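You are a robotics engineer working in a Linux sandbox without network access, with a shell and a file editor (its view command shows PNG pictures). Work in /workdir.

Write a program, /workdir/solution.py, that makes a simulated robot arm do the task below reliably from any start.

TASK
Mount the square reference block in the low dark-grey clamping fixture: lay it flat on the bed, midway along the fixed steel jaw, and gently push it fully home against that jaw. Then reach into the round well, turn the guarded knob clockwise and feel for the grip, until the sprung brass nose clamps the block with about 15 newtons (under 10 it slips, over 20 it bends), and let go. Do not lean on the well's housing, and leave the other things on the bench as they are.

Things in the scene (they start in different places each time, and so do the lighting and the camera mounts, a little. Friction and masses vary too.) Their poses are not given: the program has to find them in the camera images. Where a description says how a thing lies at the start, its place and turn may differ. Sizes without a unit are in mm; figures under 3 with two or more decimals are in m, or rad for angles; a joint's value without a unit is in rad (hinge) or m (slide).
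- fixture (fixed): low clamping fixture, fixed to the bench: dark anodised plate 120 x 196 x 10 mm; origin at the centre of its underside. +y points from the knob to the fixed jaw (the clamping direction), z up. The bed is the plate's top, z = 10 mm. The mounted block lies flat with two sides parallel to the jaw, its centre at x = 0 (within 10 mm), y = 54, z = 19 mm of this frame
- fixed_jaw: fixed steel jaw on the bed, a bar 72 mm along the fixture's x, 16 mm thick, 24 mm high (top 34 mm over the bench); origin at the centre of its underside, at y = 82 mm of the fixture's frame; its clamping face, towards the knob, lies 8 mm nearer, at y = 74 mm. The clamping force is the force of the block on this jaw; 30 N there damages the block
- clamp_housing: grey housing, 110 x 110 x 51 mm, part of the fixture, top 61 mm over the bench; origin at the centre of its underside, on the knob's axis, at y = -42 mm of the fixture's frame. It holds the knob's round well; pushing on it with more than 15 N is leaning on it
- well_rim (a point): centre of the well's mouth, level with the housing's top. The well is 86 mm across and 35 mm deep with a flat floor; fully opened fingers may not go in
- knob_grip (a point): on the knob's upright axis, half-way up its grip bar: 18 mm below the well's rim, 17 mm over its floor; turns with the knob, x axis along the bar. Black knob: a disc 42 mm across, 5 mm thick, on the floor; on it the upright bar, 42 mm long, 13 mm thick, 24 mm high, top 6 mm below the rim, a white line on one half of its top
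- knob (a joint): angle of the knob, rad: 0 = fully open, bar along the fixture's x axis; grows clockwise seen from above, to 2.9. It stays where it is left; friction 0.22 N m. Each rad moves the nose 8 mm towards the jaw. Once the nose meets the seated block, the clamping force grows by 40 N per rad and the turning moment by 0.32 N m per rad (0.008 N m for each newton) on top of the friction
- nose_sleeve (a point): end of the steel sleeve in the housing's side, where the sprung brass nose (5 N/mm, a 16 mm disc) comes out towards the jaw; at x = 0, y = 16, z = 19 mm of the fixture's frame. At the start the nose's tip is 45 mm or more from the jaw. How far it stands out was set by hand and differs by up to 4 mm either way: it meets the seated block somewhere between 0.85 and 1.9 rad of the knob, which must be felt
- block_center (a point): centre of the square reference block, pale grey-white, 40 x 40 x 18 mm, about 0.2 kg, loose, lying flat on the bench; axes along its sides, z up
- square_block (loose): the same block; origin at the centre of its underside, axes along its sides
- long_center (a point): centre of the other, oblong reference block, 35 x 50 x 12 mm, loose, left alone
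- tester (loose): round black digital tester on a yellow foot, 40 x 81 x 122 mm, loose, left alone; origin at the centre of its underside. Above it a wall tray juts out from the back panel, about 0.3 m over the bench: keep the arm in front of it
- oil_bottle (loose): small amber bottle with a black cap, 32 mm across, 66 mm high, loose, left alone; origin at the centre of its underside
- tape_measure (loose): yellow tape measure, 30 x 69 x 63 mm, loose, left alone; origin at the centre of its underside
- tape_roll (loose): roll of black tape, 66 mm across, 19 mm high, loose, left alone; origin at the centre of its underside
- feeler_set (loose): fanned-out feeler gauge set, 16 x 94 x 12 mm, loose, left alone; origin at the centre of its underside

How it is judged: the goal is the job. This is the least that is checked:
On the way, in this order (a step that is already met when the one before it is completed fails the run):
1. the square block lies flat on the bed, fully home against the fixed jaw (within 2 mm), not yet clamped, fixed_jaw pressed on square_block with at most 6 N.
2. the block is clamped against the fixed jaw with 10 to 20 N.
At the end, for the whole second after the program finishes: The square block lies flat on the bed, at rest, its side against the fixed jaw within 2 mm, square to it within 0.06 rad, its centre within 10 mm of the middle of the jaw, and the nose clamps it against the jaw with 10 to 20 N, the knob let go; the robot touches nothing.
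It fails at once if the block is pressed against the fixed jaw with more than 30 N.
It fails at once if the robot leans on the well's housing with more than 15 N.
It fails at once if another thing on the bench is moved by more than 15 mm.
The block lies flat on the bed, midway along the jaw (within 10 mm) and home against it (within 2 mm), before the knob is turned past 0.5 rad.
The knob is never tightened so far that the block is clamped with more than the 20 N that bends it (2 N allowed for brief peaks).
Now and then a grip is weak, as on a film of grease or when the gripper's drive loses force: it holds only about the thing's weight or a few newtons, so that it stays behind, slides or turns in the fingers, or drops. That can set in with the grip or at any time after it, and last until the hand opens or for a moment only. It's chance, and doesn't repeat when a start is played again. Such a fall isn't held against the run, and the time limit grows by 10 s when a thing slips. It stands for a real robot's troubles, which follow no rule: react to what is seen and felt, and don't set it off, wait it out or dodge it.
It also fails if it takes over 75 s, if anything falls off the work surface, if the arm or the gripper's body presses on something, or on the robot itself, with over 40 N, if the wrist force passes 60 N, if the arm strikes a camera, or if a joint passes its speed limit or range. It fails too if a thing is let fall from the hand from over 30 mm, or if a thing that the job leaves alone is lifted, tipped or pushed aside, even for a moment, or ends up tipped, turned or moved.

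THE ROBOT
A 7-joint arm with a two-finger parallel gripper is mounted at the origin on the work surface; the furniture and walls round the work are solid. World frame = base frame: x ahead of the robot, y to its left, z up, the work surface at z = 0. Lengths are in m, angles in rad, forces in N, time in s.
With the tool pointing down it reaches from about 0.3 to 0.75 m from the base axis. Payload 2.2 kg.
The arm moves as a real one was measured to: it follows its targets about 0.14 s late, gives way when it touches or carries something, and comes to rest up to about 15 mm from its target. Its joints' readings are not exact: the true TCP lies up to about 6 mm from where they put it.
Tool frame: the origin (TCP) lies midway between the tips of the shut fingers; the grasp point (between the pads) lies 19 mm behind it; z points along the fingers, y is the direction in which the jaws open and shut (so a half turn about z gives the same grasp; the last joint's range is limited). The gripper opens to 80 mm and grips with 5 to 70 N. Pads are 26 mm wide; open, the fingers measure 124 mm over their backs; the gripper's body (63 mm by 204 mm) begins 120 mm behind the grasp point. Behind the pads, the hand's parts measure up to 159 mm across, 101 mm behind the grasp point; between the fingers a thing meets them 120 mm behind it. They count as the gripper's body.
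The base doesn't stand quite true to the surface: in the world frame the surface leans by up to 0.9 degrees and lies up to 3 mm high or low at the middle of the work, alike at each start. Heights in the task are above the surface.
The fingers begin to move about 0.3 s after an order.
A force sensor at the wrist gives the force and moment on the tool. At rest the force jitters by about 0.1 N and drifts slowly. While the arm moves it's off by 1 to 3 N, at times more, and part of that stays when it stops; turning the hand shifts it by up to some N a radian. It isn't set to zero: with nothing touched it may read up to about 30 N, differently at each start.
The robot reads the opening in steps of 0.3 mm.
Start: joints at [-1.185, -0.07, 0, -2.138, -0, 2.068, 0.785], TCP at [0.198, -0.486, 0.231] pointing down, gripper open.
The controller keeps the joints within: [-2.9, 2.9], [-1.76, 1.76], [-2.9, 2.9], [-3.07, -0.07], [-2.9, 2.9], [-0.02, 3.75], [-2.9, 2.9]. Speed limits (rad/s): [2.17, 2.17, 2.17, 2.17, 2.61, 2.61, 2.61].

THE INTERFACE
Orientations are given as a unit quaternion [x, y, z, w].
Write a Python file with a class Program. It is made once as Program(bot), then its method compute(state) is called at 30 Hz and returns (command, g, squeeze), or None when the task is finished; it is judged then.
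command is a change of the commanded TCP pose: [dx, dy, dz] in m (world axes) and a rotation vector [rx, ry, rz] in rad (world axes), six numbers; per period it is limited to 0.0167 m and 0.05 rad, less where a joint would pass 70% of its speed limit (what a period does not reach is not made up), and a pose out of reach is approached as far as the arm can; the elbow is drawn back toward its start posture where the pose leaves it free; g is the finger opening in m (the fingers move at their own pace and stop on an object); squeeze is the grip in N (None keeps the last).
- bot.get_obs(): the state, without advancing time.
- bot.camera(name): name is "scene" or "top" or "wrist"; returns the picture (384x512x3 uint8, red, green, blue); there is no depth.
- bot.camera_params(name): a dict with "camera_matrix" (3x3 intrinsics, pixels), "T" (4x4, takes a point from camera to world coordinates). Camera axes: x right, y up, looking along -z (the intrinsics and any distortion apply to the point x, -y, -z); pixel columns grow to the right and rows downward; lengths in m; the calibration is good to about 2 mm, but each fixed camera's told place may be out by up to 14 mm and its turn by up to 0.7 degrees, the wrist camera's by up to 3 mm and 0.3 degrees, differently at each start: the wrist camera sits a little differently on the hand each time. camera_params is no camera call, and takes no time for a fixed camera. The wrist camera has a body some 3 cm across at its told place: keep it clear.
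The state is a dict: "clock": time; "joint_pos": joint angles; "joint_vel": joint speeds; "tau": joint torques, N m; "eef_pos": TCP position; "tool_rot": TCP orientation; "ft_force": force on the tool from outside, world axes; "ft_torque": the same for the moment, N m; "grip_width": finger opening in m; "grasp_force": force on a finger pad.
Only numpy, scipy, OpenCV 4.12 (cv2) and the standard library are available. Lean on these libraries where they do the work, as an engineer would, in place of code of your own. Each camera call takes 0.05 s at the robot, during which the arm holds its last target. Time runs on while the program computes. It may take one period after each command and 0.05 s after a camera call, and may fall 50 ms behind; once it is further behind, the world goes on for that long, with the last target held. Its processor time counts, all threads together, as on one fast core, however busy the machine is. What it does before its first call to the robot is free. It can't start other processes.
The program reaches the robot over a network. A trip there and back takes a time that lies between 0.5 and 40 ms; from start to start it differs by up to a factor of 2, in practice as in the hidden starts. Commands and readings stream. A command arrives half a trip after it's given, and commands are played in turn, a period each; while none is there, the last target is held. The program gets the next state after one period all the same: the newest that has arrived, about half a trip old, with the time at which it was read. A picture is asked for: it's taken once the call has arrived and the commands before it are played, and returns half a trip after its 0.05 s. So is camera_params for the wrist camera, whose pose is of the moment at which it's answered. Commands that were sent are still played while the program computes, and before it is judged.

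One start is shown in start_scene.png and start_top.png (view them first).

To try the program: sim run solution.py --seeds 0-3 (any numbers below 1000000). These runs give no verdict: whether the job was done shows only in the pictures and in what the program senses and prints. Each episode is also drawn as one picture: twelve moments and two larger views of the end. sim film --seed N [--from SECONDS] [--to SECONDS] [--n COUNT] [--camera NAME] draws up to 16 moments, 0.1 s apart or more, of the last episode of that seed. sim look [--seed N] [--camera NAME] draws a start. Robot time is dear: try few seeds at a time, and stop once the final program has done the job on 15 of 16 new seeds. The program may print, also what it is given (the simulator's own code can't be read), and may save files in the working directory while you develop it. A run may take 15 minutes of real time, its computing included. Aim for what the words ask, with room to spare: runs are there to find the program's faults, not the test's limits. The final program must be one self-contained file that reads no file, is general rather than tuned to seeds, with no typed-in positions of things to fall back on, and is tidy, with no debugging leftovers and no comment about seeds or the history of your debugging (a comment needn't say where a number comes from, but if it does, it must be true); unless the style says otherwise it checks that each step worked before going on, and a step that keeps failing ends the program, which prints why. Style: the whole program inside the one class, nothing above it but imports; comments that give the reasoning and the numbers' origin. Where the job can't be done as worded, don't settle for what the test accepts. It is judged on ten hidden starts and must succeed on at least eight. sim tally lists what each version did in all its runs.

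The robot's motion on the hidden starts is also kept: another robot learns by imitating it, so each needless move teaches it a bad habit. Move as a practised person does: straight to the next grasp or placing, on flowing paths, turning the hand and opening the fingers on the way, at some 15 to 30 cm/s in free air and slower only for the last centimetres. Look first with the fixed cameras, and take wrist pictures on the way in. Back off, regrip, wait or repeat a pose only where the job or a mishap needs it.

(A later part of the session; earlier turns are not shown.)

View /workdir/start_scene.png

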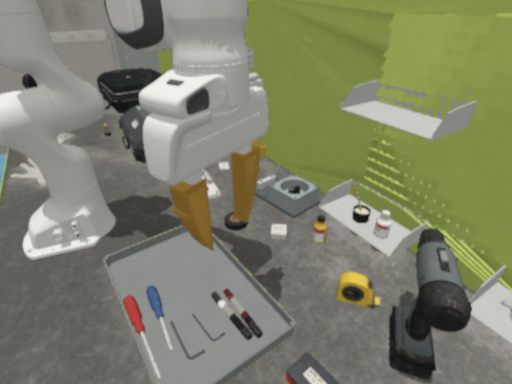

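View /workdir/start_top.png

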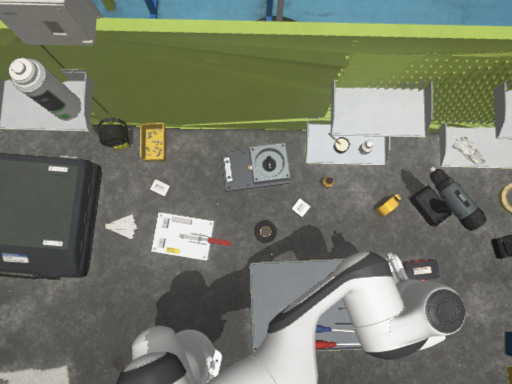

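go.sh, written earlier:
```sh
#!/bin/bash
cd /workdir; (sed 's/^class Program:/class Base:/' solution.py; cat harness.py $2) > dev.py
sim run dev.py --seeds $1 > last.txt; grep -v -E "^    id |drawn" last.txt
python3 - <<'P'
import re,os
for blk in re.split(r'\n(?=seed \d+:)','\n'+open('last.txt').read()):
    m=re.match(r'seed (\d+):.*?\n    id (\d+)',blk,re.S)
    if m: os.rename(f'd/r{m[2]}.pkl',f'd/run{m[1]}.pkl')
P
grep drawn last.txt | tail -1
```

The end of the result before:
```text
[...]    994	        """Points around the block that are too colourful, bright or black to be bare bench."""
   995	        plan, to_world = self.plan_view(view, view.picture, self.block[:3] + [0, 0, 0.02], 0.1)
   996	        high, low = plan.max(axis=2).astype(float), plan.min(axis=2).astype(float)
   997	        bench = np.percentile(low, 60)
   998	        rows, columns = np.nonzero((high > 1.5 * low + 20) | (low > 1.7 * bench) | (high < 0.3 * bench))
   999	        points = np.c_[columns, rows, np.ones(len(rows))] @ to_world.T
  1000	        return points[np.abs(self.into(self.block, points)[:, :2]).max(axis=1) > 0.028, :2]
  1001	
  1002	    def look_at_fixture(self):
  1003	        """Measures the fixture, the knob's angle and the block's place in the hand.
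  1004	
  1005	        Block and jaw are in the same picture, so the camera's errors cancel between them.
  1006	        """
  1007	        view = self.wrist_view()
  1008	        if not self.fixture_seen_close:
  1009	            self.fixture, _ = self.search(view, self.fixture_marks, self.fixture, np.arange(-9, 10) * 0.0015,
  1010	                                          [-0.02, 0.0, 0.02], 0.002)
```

```bash
cd /workdir && sed -n 250,280p solution.py; sed -n 1000,1080p solution.py; cat go.sh; cat an.py; ls
```

```bash
cd /workdir && ./go.sh 506 2>&1 | tail -20; python3 an.py 506
```

```text
            return pressing and advance < 0.0003 and self.block_in_fixture()[1] > self.SEAT_Y - 0.002

        # If it stops short or is never felt to stop, the picture that follows decides.
        yield from self.wait(2.5, stopped)

    def is_seated(self):
        """Starts the hand upwards, and checks in a picture that the block stayed home."""
        self.move(z=self.fixture[2] + self.HOUSING_TOP + 0.016, duration=0.9)
        yield from self.wait(0.2)
        view = self.wrist_view()
        self.refit_fixture(view)
        seat = self.compose(self.fixture, [0, self.SEAT_Y, self.BED_Z, 0, 0, 0])
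        # The jaw hides the side that touches it.
        expected = self.compose(seat, [self.into(seat, self.block[:3])[0], 0, 0, 0, 0, 0])
        open_sides = self.block_outline[self.block_outline[:, 1, 1] <= 0]
        block, share = self.fit(view, open_sides, expected, [0.003, 0.003, 0.0005, 0.003, 0.003, 0.05], 0.003)
        if share < 0.5:
            raise self.Slip("the block does not lie flat in its seat")
        self.block = block
        x, y, _, _, _, turn = self.relative(seat, block)
        return abs(x) < 0.007 and abs(y) < 0.0015 and abs(turn) < 0.05

    def find_dropped_block(self):
        """After a slip: goes back over the spot with open fingers, and looks for the block."""
        lost_at = self.recent[-4]["eef_pos"][:2] if self.carrying else self.block[:2]
        self.carrying = False
        self.dropped = True
        self.stiffen()
        self.brake()
        self.opening = self.PICK_OPENING
        yield from self.wait(self.FINGER_DELAY)
        return points[np.abs(self.into(self.block, points)[:, :2]).max(axis=1) > 0.028, :2]

    def look_at_fixture(self):
        """Measures the fixture, the knob's angle and the block's place in the hand.

        Block and jaw are in the same picture, so the camera's errors cancel between them.
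        """
        view = self.wrist_view()
        if not self.fixture_seen_close:
            self.fixture, _ = self.search(view, self.fixture_marks, self.fixture, np.arange(-9, 10) * 0.0015,
                                          [-0.02, 0.0, 0.02], 0.002)
        if not self.refit_fixture(view):
            raise self.Failure("the wrist camera does not show the fixture")
        if not self.fixture_seen_close:
            self.knob_start = self.find_knob_angle(view)
        self.fixture_seen_close = True
        # A weak grip may have let the block slide down the pads.
        best_share, expected = 0.6, self.compose(view.hand, self.held)
        for slid in (0.0, 0.006):
            block, share = self.fit(view, self.held_outline, expected - [0, 0, slid, 0, 0, 0],
                                    [0.005, 0.001, 0.004, 1e-4, 0.02, 0.005], 0.005)
            if share > best_share:
                best_share, self.held = share, self.relative(view.hand, block)
            if share > 0.9:
                break

    def refit_fixture(self, view):
        outline = np.concatenate([self.fixture_outline, self.fixture_marks])
        pose, share = self.fit(view, outline, self.fixture, [0.003, 0.003, 0.003, 0.004, 0.004, 0.02], 0.003)
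        if share > 0.5:
            self.fixture = pose
        return share > 0.5

    def find_knob_angle(self, view):
        """The knob's angle, by the direction of the white line on its bar."""
        angle, aside, radius = np.meshgrid(np.arange(-0.1, 0.5, 0.01), np.arange(-12, 13) * 0.00025,
                                           np.linspace(0.005, 0.019, 12), indexing="ij")
        line = np.stack([-radius * np.cos(angle), self.KNOB_Y + aside + radius * np.sin(angle),
                         np.full_like(angle, self.BAR_TOP)], axis=-1)
        points = self.hull(self.fixture[None], line.reshape(-1, 3)).reshape(line.shape)
        brightness = self.sample(view.pale, self.project(view, points)).mean(axis=2)
        return angle[brightness.max(axis=1).argmax(), 0, 0]
#!/bin/bash
cd /workdir; (sed 's/^class Program:/class Base:/' solution.py; cat harness.py $2) > dev.py
sim run dev.py --seeds $1 > last.txt; grep -v -E "^    id |drawn" last.txt
python3 - <<'P'
import re,os
for blk in re.split(r'\n(?=seed \d+:)','\n'+open('last.txt').read()):
    m=re.match(r'seed (\d+):.*?\n    id (\d+)',blk,re.S)
    if m: os.rename(f'd/r{m[2]}.pkl',f'd/run{m[1]}.pkl')
P
grep drawn last.txt | tail -1
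from off import *
import sys
def load(s): return pickle.load(open(f'd/run{s}.pkl','rb'))
P=solution.Program(None)
def phases(D):
    last=None
    for l in D['L']:
        if l['phase']!=last: last=l['phase'];print('%.2f'%l['st']['clock'],last,l['pose'].round(4))
def fits(D,show=None,fn='pics/m.png'):
    ims={}
    for f in D['fits']:
        print('%.2f'%f['t'],f['phase'],len(f['outline']),f['pose'].round(4),'share %.2f'%f['share'],'rel',P.relative(f['hand'],f['pose']).round(4) if f['hand'] is not None and len(f['outline'])==40 else '')
        if f['hand'] is not None: ims.setdefault(f['t'],[P.make_view(f['pic'],*f['cam']),[]])[1].append((f['outline'],f['pose']))
    o=[draw(P,v,it,2)[100:,212:812] for v,it in ims.values()][:6]
    while len(o)%3: o.append(o[0]*0)
    cv2.imwrite(fn,np.vstack([np.hstack(o[i:i+3]) for i in range(0,len(o),3)]))
def curves(D,t0=0,t1=99):
    L=[l for l in D['L'] if t0<=l['st']['clock']<=t1];t=np.array([l['st']['clock'] for l in L]);G=lambda k:np.array([l['st'][k] for l in L]);A=lambda k:np.array([l[k] for l in L])
    sp=np.linalg.norm(np.gradient(A('pose')[:,:3],t+np.arange(len(t))*1e-6,axis=0),axis=1)
    plot([('z,speed',t,np.c_[A('pose')[:,2],sp]),('err',t,(A('pose')-A('ref'))[:,:3]*1e3),('rot err',t,(A('pose')-A('ref'))[:,3:]),('bias',t,A('bias')[:,:3]*1e3),('F',t,G('ft_force')-D['L'][0]['st']['ft_force']),('Mz',t,G('ft_torque')[:,2]),('w,gf',t,np.c_[G('grip_width')*1e3,G('grasp_force')])],H=200)
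if __name__=='__main__':
    D=load(sys.argv[1]);phases(D);fits(D);print(D['v']['knob_start']);curves(D,*map(float,sys.argv[2:]))
__pycache__
an.py
d
det.py
dev.py
ed.py
ex1.py
ex2.py
ex3.py
feel.py
go.sh
grab.py
harness.py
id2.py
id3.py
id4.py
ident.py
ids.txt
inj1.py
inject.py
last.txt
looks
off.py
pics
plant.py
refit.py
solution.py
start_scene.png
start_top.png
t1.py
t2.py
t3.py
t4.py
t5.py
t6.py
t7.py
t8.py
tune.py
tune2.py
u.py
```

```text
seed 506: ran (19.78 s, 0.06 s of it while the program computed)
  peaks (forces smoothed over 0.04 s; joint_speed as a share of its limit): {'wrist_N': 4.62, 'joint_speed': 0.5}
  printed:
    Contact at 1.27 rad; clamped with 15.6 N by angle, 13.3 N by moment.
1 run
seed 506 drawn, picture: /workdir/pics/film_77_506.png
0.00  [ 0.1976 -0.4864  0.2313 -0.     -0.0003 -1.185 ]
0.29 pick/wait [ 0.1976 -0.4864  0.2313 -0.     -0.0003 -1.185 ]
3.08 pick/grip/wait [ 0.427  -0.3506  0.0066  0.0024  0.0015 -0.4864]
3.72 place/wait [ 0.4266 -0.3514  0.0044 -0.0019  0.0014 -0.4856]
6.35 place/lower_block/wait [0.5594 0.0091 0.0813 0.0015 0.0018 1.453 ]
7.94 place/push_home/wait [ 0.5621  0.0103  0.017  -0.0018  0.0099  1.4573]
9.41 place/wait [ 0.5622  0.0136  0.0161 -0.003   0.0087  1.4543]
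9.88 is_seated/wait [ 0.5624  0.0149  0.0166 -0.0028  0.0047  1.455 ]
10.07 enter_well/wait [ 0.5619  0.0151  0.0214 -0.001   0.0057  1.4542]
12.94 tighten/grip/wait [ 0.5505 -0.0805  0.0428 -0.0034 -0.0006  3.016 ]
13.57 tighten/turn_by_feel [ 0.5505 -0.0809  0.0412 -0.0001 -0.0008  3.0171]
17.04 leave_well/release/wait [ 0.5508 -0.0807  0.0414 -0.0009  0.0008  1.3705]
17.51 leave_well/wait [ 0.5508 -0.0808  0.0414 -0.0009  0.0007  1.3646]
18.44  [ 0.5497 -0.0805  0.098  -0.001  -0.0029  1.3661]
0.00 calibrate_wrist_camera 64 [ 0.1974 -0.4875  0.2341 -0.0003 -0.0001 -1.1855] share 1.00 rel 
0.00 find_fixture 128 [ 0.554  -0.0401  0.0008  0.0006 -0.0003 -0.1162] share 0.86 rel 
0.00 find_block 40 [ 0.4212 -0.3448  0.     -0.      0.      1.0886] share 1.00 rel 
2.08 find_block 40 [ 0.4273 -0.3512  0.0004 -0.0004 -0.0002  1.0838] share 1.00 rel [ 0.0085 -0.0023 -0.0954 -0.0011  0.002   1.5664]
6.44 refit_fixture 176 [ 0.5558 -0.0393  0.0009 -0.0013 -0.0019 -0.1148] share 0.97 rel 
6.44 look_at_fixture 50 [ 0.559   0.0094  0.0759  0.0019 -0.0038  1.4533] share 1.00 rel 
10.18 refit_fixture 176 [ 0.5555 -0.0395  0.0018 -0.0035 -0.0027 -0.1129] share 0.78 rel 
10.18 is_seated 30 [ 0.5621  0.0141  0.0115 -0.0036 -0.003  -0.1095] share 1.00 rel 
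0.00999999999999994
```

```bash
cd /workdir && cp pics/part_0_506.png pics/fail506_wrist.png; ls -t pics | head; sim film --seed 506 --from 6 --to 15 --n 16 --camera wrist
```

View /workdir/pics/film_76_506.png

View /workdir/pics/m.png

```text
fail506_wrist.png
p.png
m.png
film_77_506.png
part_0_506.png
film_76_507.png
film_76_506.png
film_76_505.png
film_76_504.png
film_76_503.png
picture: /workdir/pics/part_1_506.png
```

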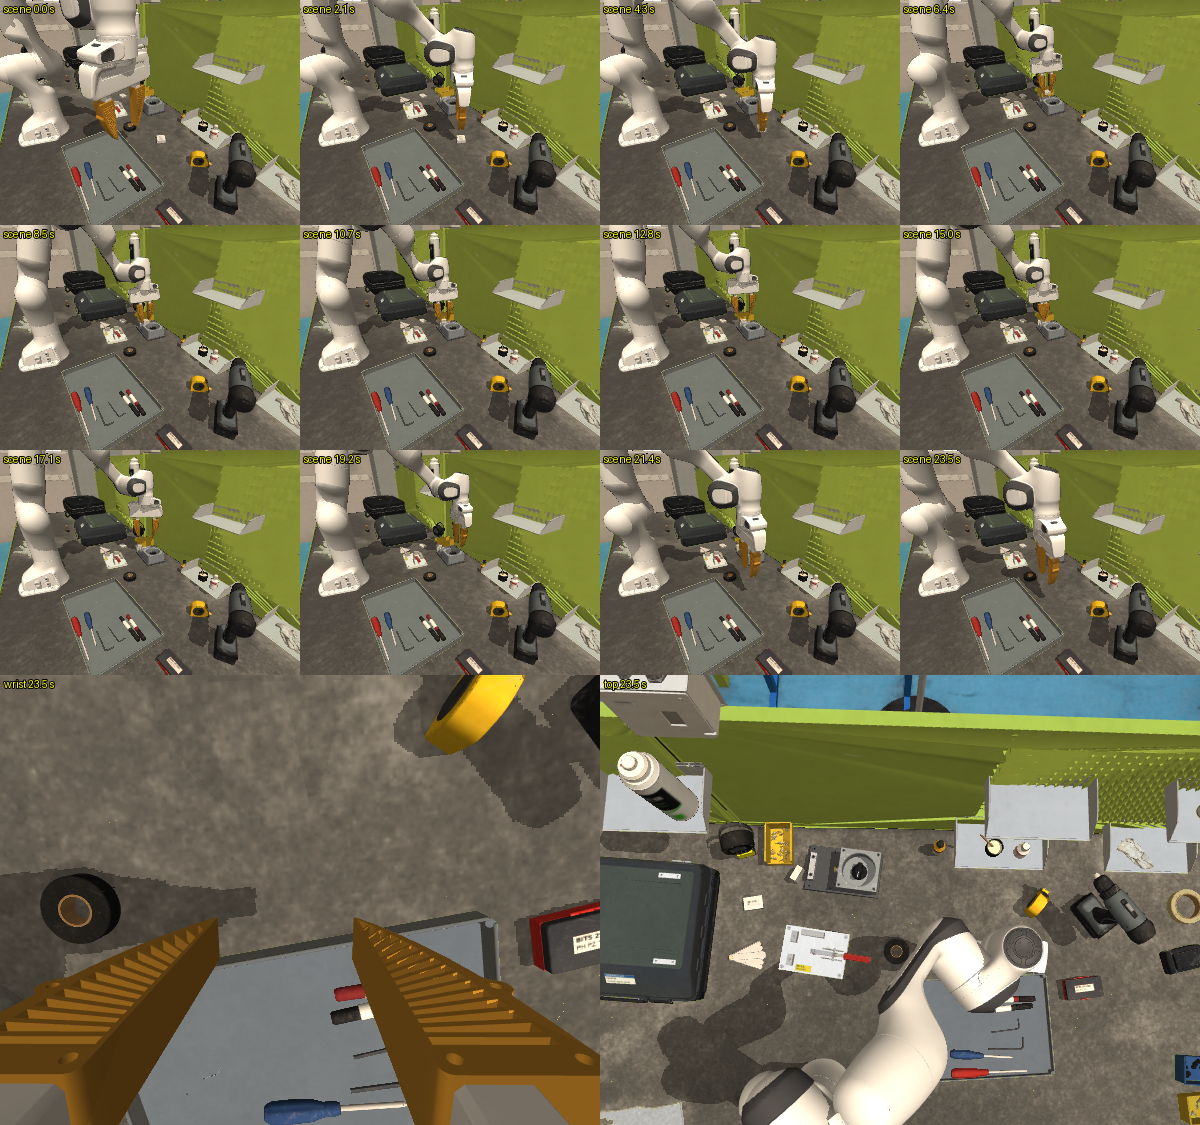

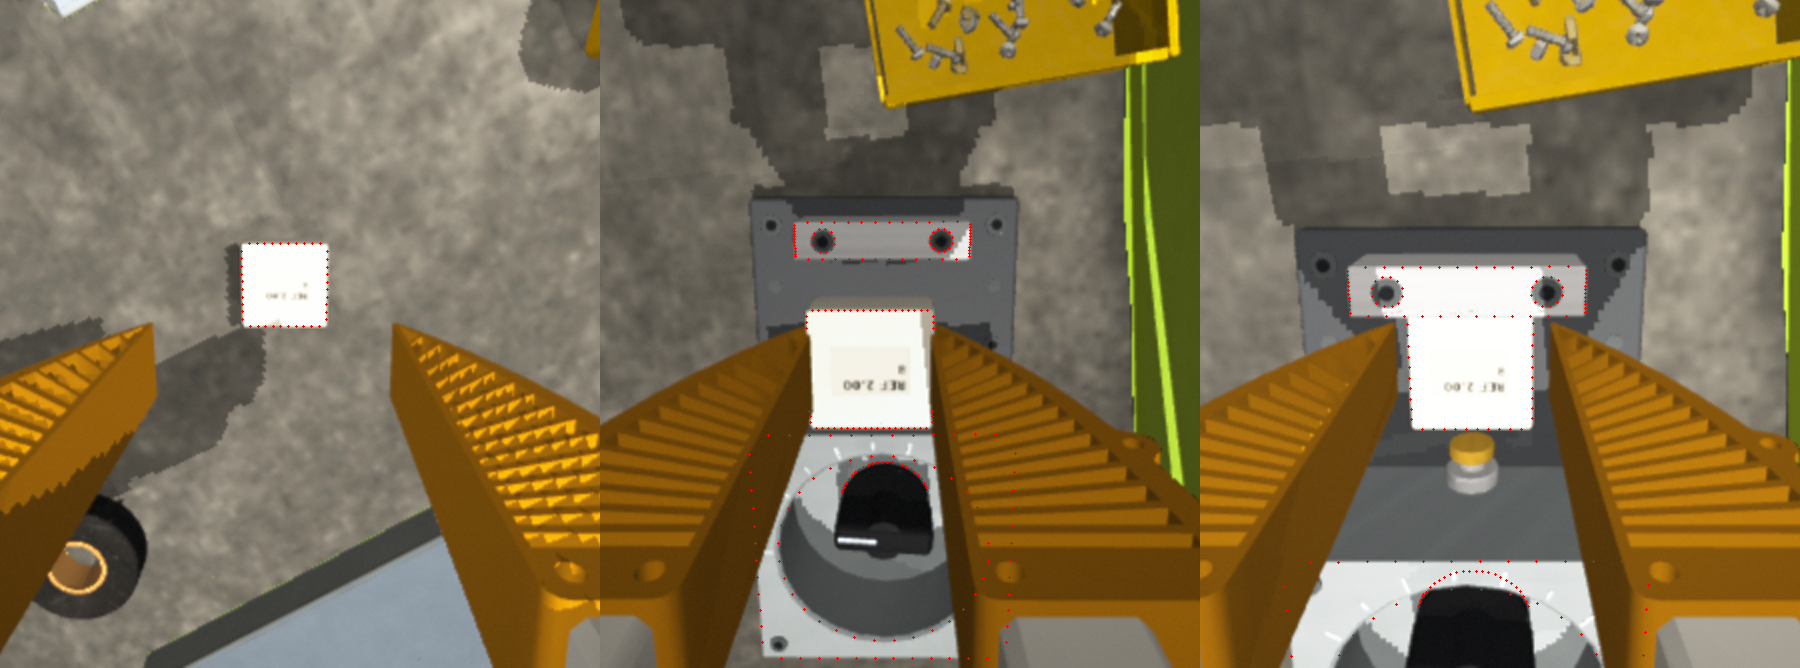

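View /workdir/pics/part_1_506.png

```bash
cd /workdir && python3 -c "
import cv2,numpy as np
a=cv2.imread('pics/fail506_wrist.png');b=cv2.imread('pics/part_1_506.png')
def fr(im,i): return cv2.resize(im[225*(i//4)+50:225*(i//4+1),300*(i%4)+80:300*(i%4)+200],None,fx=2,fy=2,interpolation=cv2.INTER_CUBIC)
cv2.imwrite('pics/c.png',np.vstack([np.hstack([fr(im,i) for i in range(8)]) for im in (a,b)]))"; python3 - <<'E'
import sys; sys.path.insert(0,'/workdir')
import os; os.chdir('/workdir')
from an import *
D=load(506)
for l in D['L']:
    if 6.2<l['st']['clock']<10: print('%.2f'%l['st']['clock'],l['phase'],l['pose'][:3].round(4),l['st']['ft_force'].round(2))
E
```

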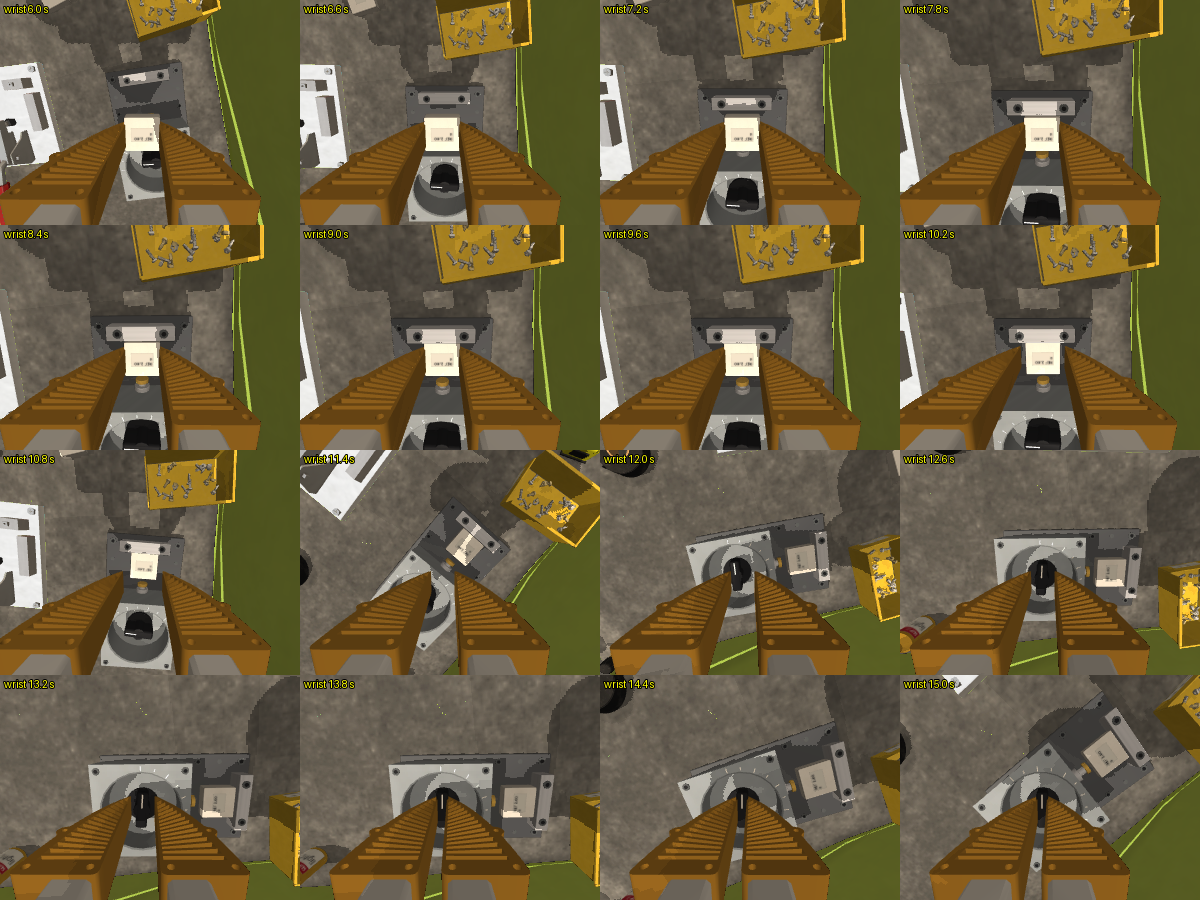

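```text
6.22 place/wait [0.558  0.0055 0.0871] [-2.28  1.04 -5.26]
6.25 place/wait [0.5586 0.0072 0.0866] [-2.72  1.36 -5.15]
6.28 place/wait [0.5589 0.0084 0.086 ] [-2.79  0.99 -5.31]
6.32 place/wait [0.5589 0.0091 0.0852] [-2.81  0.89 -5.3 ]
6.35 place/lower_block/wait [0.5594 0.0091 0.0813] [-3.06  0.32 -5.13]
6.47 place/lower_block/wait [0.5598 0.009  0.08  ] [-2.95  0.52 -6.05]
6.51 place/lower_block/wait [0.56   0.0091 0.0788] [-2.87  0.3  -6.11]
6.54 place/lower_block/wait [0.5601 0.0091 0.0775] [-2.95  0.26 -4.92]
6.58 place/lower_block/wait [0.5603 0.0092 0.0759] [-2.62  0.47 -4.56]
6.61 place/lower_block/wait [0.5604 0.0092 0.074 ] [-2.71  0.12 -4.42]
6.64 place/lower_block/wait [0.5606 0.0092 0.0717] [-2.91  0.43 -4.44]
6.67 place/lower_block/wait [0.5607 0.0091 0.0691] [-2.84  0.14 -4.88]
6.71 place/lower_block/wait [0.5607 0.0091 0.0664] [-2.35  0.34 -5.54]
6.74 place/lower_block/wait [0.5606 0.0092 0.0637] [-2.72  0.82 -6.14]
6.78 place/lower_block/wait [0.5606 0.0095 0.0611] [-2.09  0.25 -6.06]
6.81 place/lower_block/wait [0.5606 0.0098 0.0587] [-2.53  0.44 -6.03]
6.84 place/lower_block/wait [0.5607 0.0102 0.0566] [-3.23  0.52 -6.34]
6.88 place/lower_block/wait [0.561  0.0106 0.0548] [-2.63  0.17 -5.55]
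6.91 place/lower_block/wait [0.5612 0.0109 0.0533] [-2.41  0.29 -5.69]
6.94 place/lower_block/wait [0.5615 0.0112 0.052 ] [-2.17  0.39 -5.64]
6.97 place/lower_block/wait [0.5617 0.0114 0.0509] [-2.27  0.32 -5.79]
7.01 place/lower_block/wait [0.5618 0.0115 0.0499] [-2.57  0.42 -5.34]
7.04 place/lower_block/wait [0.5619 0.0115 0.0489] [-2.22  0.09 -5.05]
7.08 place/lower_block/wait [0.5621 0.0114 0.0478] [-2.44  0.18 -5.17]
7.11 place/lower_block/wait [0.5623 0.0113 0.0467] [-2.37  0.91 -5.46]
7.14 place/lower_block/wait [0.5624 0.0111 0.0454] [-2.11  0.47 -5.12]
7.17 place/lower_block/wait [0.5625 0.0109 0.0439] [-2.33  0.89 -5.86]
7.21 place/lower_block/wait [0.5625 0.0107 0.0423] [-2.5   0.73 -5.31]
7.24 place/lower_block/wait [0.5624 0.0106 0.0406] [-2.25  0.55 -5.48]
7.28 place/lower_block/wait [0.5622 0.0106 0.0388] [-2.82  0.53 -5.55]
7.31 place/lower_block/wait [0.5621 0.0107 0.037 ] [-3.08  0.95 -5.78]
7.34 place/lower_block/wait [0.5619 0.0109 0.0352] [-3.08  0.77 -5.82]
7.38 place/lower_block/wait [0.5619 0.011  0.0335] [-3.03  0.71 -5.55]
7.41 place/lower_block/wait [0.5619 0.0112 0.0319] [-2.86  0.71 -5.7 ]
7.44 place/lower_block/wait [0.562  0.0113 0.0304] [-2.7   0.76 -5.75]
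7.47 place/lower_block/wait [0.5621 0.0113 0.029 ] [-2.61  0.88 -5.75]
7.51 place/lower_block/wait [0.5622 0.0112 0.0276] [-2.35  0.85 -5.94]
7.54 place/lower_block/wait [0.5622 0.0111 0.0262] [-2.63  0.54 -5.65]
7.58 place/lower_block/wait [0.5622 0.011  0.025 ] [-2.6   0.38 -5.88]
7.61 place/lower_block/wait [0.5622 0.0109 0.0237] [-2.51  0.13 -5.65]
7.64 place/lower_block/wait [0.5622 0.0108 0.0226] [-2.65  0.26 -5.51]
7.67 place/lower_block/wait [0.5622 0.0108 0.0215] [-2.4   0.28 -5.58]
7.71 place/lower_block/wait [0.5622 0.0108 0.0205] [-2.42  0.64 -5.4 ]
7.74 place/lower_block/wait [0.5623 0.0108 0.0196] [-2.44  0.72 -5.55]
7.78 place/lower_block/wait [0.5623 0.0107 0.0188] [-2.47  0.63 -5.61]
7.81 place/lower_block/wait [0.5622 0.0107 0.0181] [-2.37  0.73 -5.74]
7.84 place/lower_block/wait [0.5622 0.0106 0.0176] [-2.66  0.51 -5.68]
7.88 place/lower_block/wait [0.5622 0.0105 0.0172] [-2.53  0.31 -6.08]
7.91 place/lower_block/wait [0.5621 0.0104 0.0171] [-2.57  0.6  -5.86]
7.94 place/push_home/wait [0.5621 0.0103 0.017 ] [-2.46  0.6  -5.44]
7.97 place/push_home/wait [0.5621 0.0102 0.017 ] [-2.56  0.51 -5.61]
8.01 place/push_home/wait [0.5621 0.0103 0.017 ] [-2.64  0.56 -5.39]
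8.04 place/push_home/wait [0.5621 0.0103 0.0169] [-2.63  0.37 -5.6 ]
8.07 place/push_home/wait [0.5622 0.0104 0.0169] [-2.25  0.39 -5.42]
8.11 place/push_home/wait [0.5623 0.0105 0.0169] [-2.49  0.51 -5.38]
8.14 place/push_home/wait [0.5624 0.0106 0.0168] [-2.55  0.24 -5.45]
8.18 place/push_home/wait [0.5624 0.0106 0.0167] [-2.59  0.38 -5.41]
8.21 place/push_home/wait [0.5624 0.0106 0.0166] [-2.46  0.5  -5.54]
8.24 place/push_home/wait [0.5622 0.0107 0.0164] [-2.56  0.3  -5.39]
8.28 place/push_home/wait [0.562  0.0107 0.0163] [-2.66  0.35 -5.42]
8.31 place/push_home/wait [0.562  0.0108 0.0162] [-3.23  0.15 -3.71]
8.34 place/push_home/wait [0.5621 0.0108 0.0162] [-2.99  0.17 -3.99]
8.38 place/push_home/wait [0.5623 0.0109 0.0162] [-3.11  0.26 -4.18]
8.41 place/push_home/wait [0.5624 0.0109 0.0161] [-2.78  0.42 -4.09]
8.44 place/push_home/wait [0.5623 0.0109 0.0161] [-2.93  0.18 -3.42]
8.47 place/push_home/wait [0.5623 0.0108 0.0161] [-2.99  0.43 -2.62]
8.51 place/push_home/wait [0.5623 0.0109 0.016 ] [-3.14  0.05 -1.35]
8.54 place/push_home/wait [0.5623 0.0109 0.016 ] [-3.55 -0.28  0.15]
8.57 place/push_home/wait [0.5623 0.0109 0.016 ] [-3.49 -0.49  0.08]
8.61 place/push_home/wait [0.5623 0.0109 0.016 ] [-2.97 -0.7  -1.13]
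8.64 place/push_home/wait [0.5623 0.0111 0.016 ] [-2.54 -0.55 -1.9 ]
8.68 place/push_home/wait [0.5623 0.0113 0.0161] [-2.68 -0.37 -2.33]
8.71 place/push_home/wait [0.5623 0.0117 0.0161] [-2.69 -0.25 -2.7 ]
8.74 place/push_home/wait [0.5622 0.0122 0.0161] [-2.79 -0.54 -2.78]
8.78 place/push_home/wait [0.5622 0.0126 0.0161] [-3.19 -0.51 -2.79]
8.81 place/push_home/wait [0.5622 0.013  0.0161] [-3.01 -0.27 -2.52]
8.84 place/push_home/wait [0.5622 0.0134 0.0161] [-2.94 -0.46 -2.65]
8.88 place/push_home/wait [0.5622 0.0135 0.0161] [-2.59 -1.89 -2.8 ]
8.91 place/push_home/wait [0.5622 0.0135 0.0161] [-2.94 -1.02 -2.35]
8.94 place/push_home/wait [0.5622 0.0135 0.0161] [-3.04 -1.35 -2.63]
8.97 place/push_home/wait [0.5622 0.0136 0.0161] [-3.02 -1.62 -2.51]
9.01 place/push_home/wait [0.5622 0.0136 0.0161] [-2.95 -1.62 -2.81]
9.04 place/push_home/wait [0.5622 0.0136 0.0161] [-2.98 -1.68 -2.93]
9.07 place/push_home/wait [0.5622 0.0136 0.0161] [-2.83 -1.73 -2.91]
9.11 place/push_home/wait [0.5622 0.0136 0.0161] [-2.78 -1.79 -2.93]
9.14 place/push_home/wait [0.5622 0.0136 0.0161] [-2.93 -1.89 -2.8 ]
9.18 place/push_home/wait [0.5622 0.0136 0.0161] [-3.   -1.98 -2.7 ]
9.21 place/push_home/wait [0.5622 0.0136 0.0161] [-3.09 -1.9  -2.82]
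9.24 place/push_home/wait [0.5622 0.0136 0.0161] [-2.85 -2.16 -2.79]
9.28 place/push_home/wait [0.5622 0.0136 0.0161] [-2.88 -2.48 -2.97]
9.31 place/push_home/wait [0.5622 0.0136 0.0161] [-2.78 -2.66 -3.2 ]
9.34 place/push_home/wait [0.5622 0.0136 0.0161] [-2.9  -2.62 -3.31]
9.38 place/push_home/wait [0.5622 0.0136 0.0161] [-2.69 -2.66 -3.12]
9.41 place/wait [0.5622 0.0136 0.0161] [-2.83 -2.74 -3.18]
9.44 place/wait [0.5622 0.0137 0.0161] [-2.78 -2.77 -3.29]
9.47 place/wait [0.5622 0.0137 0.0161] [-2.93 -2.94 -3.11]
9.51 place/wait [0.5622 0.0137 0.0162] [-2.51 -2.7  -4.11]
9.54 place/wait [0.5623 0.0137 0.0162] [-2.35 -2.51 -4.78]
9.57 place/wait [0.5623 0.0137 0.0162] [-2.48 -2.3  -5.2 ]
9.61 place/wait [0.5623 0.0136 0.0162] [-2.5  -2.   -5.28]
9.64 place/wait [0.5622 0.0137 0.0162] [-2.34 -1.84 -5.36]
9.68 place/wait [0.5622 0.0137 0.0162] [-2.31 -1.47 -4.99]
9.71 place/wait [0.5622 0.0137 0.0162] [-2.39 -1.52 -4.79]
9.74 place/wait [0.5622 0.0137 0.0162] [-2.5  -1.42 -4.65]
9.78 place/wait [0.5622 0.0137 0.0162] [-2.9  -1.18 -4.64]
9.81 place/wait [0.5622 0.0138 0.0162] [-2.77 -0.17 -3.45]
9.84 place/wait [0.5623 0.0142 0.0163] [-2.75 -0.07 -3.63]
9.88 is_seated/wait [0.5624 0.0149 0.0166] [-2.44  0.43 -3.48]
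9.91 is_seated/wait [0.5626 0.0156 0.0171] [-2.71  0.36 -2.78]
9.94 is_seated/wait [0.5629 0.0161 0.0176] [-2.52  0.73 -2.9 ]
9.97 is_seated/wait [0.5632 0.0164 0.0181] [-2.49  1.05 -2.85]
```

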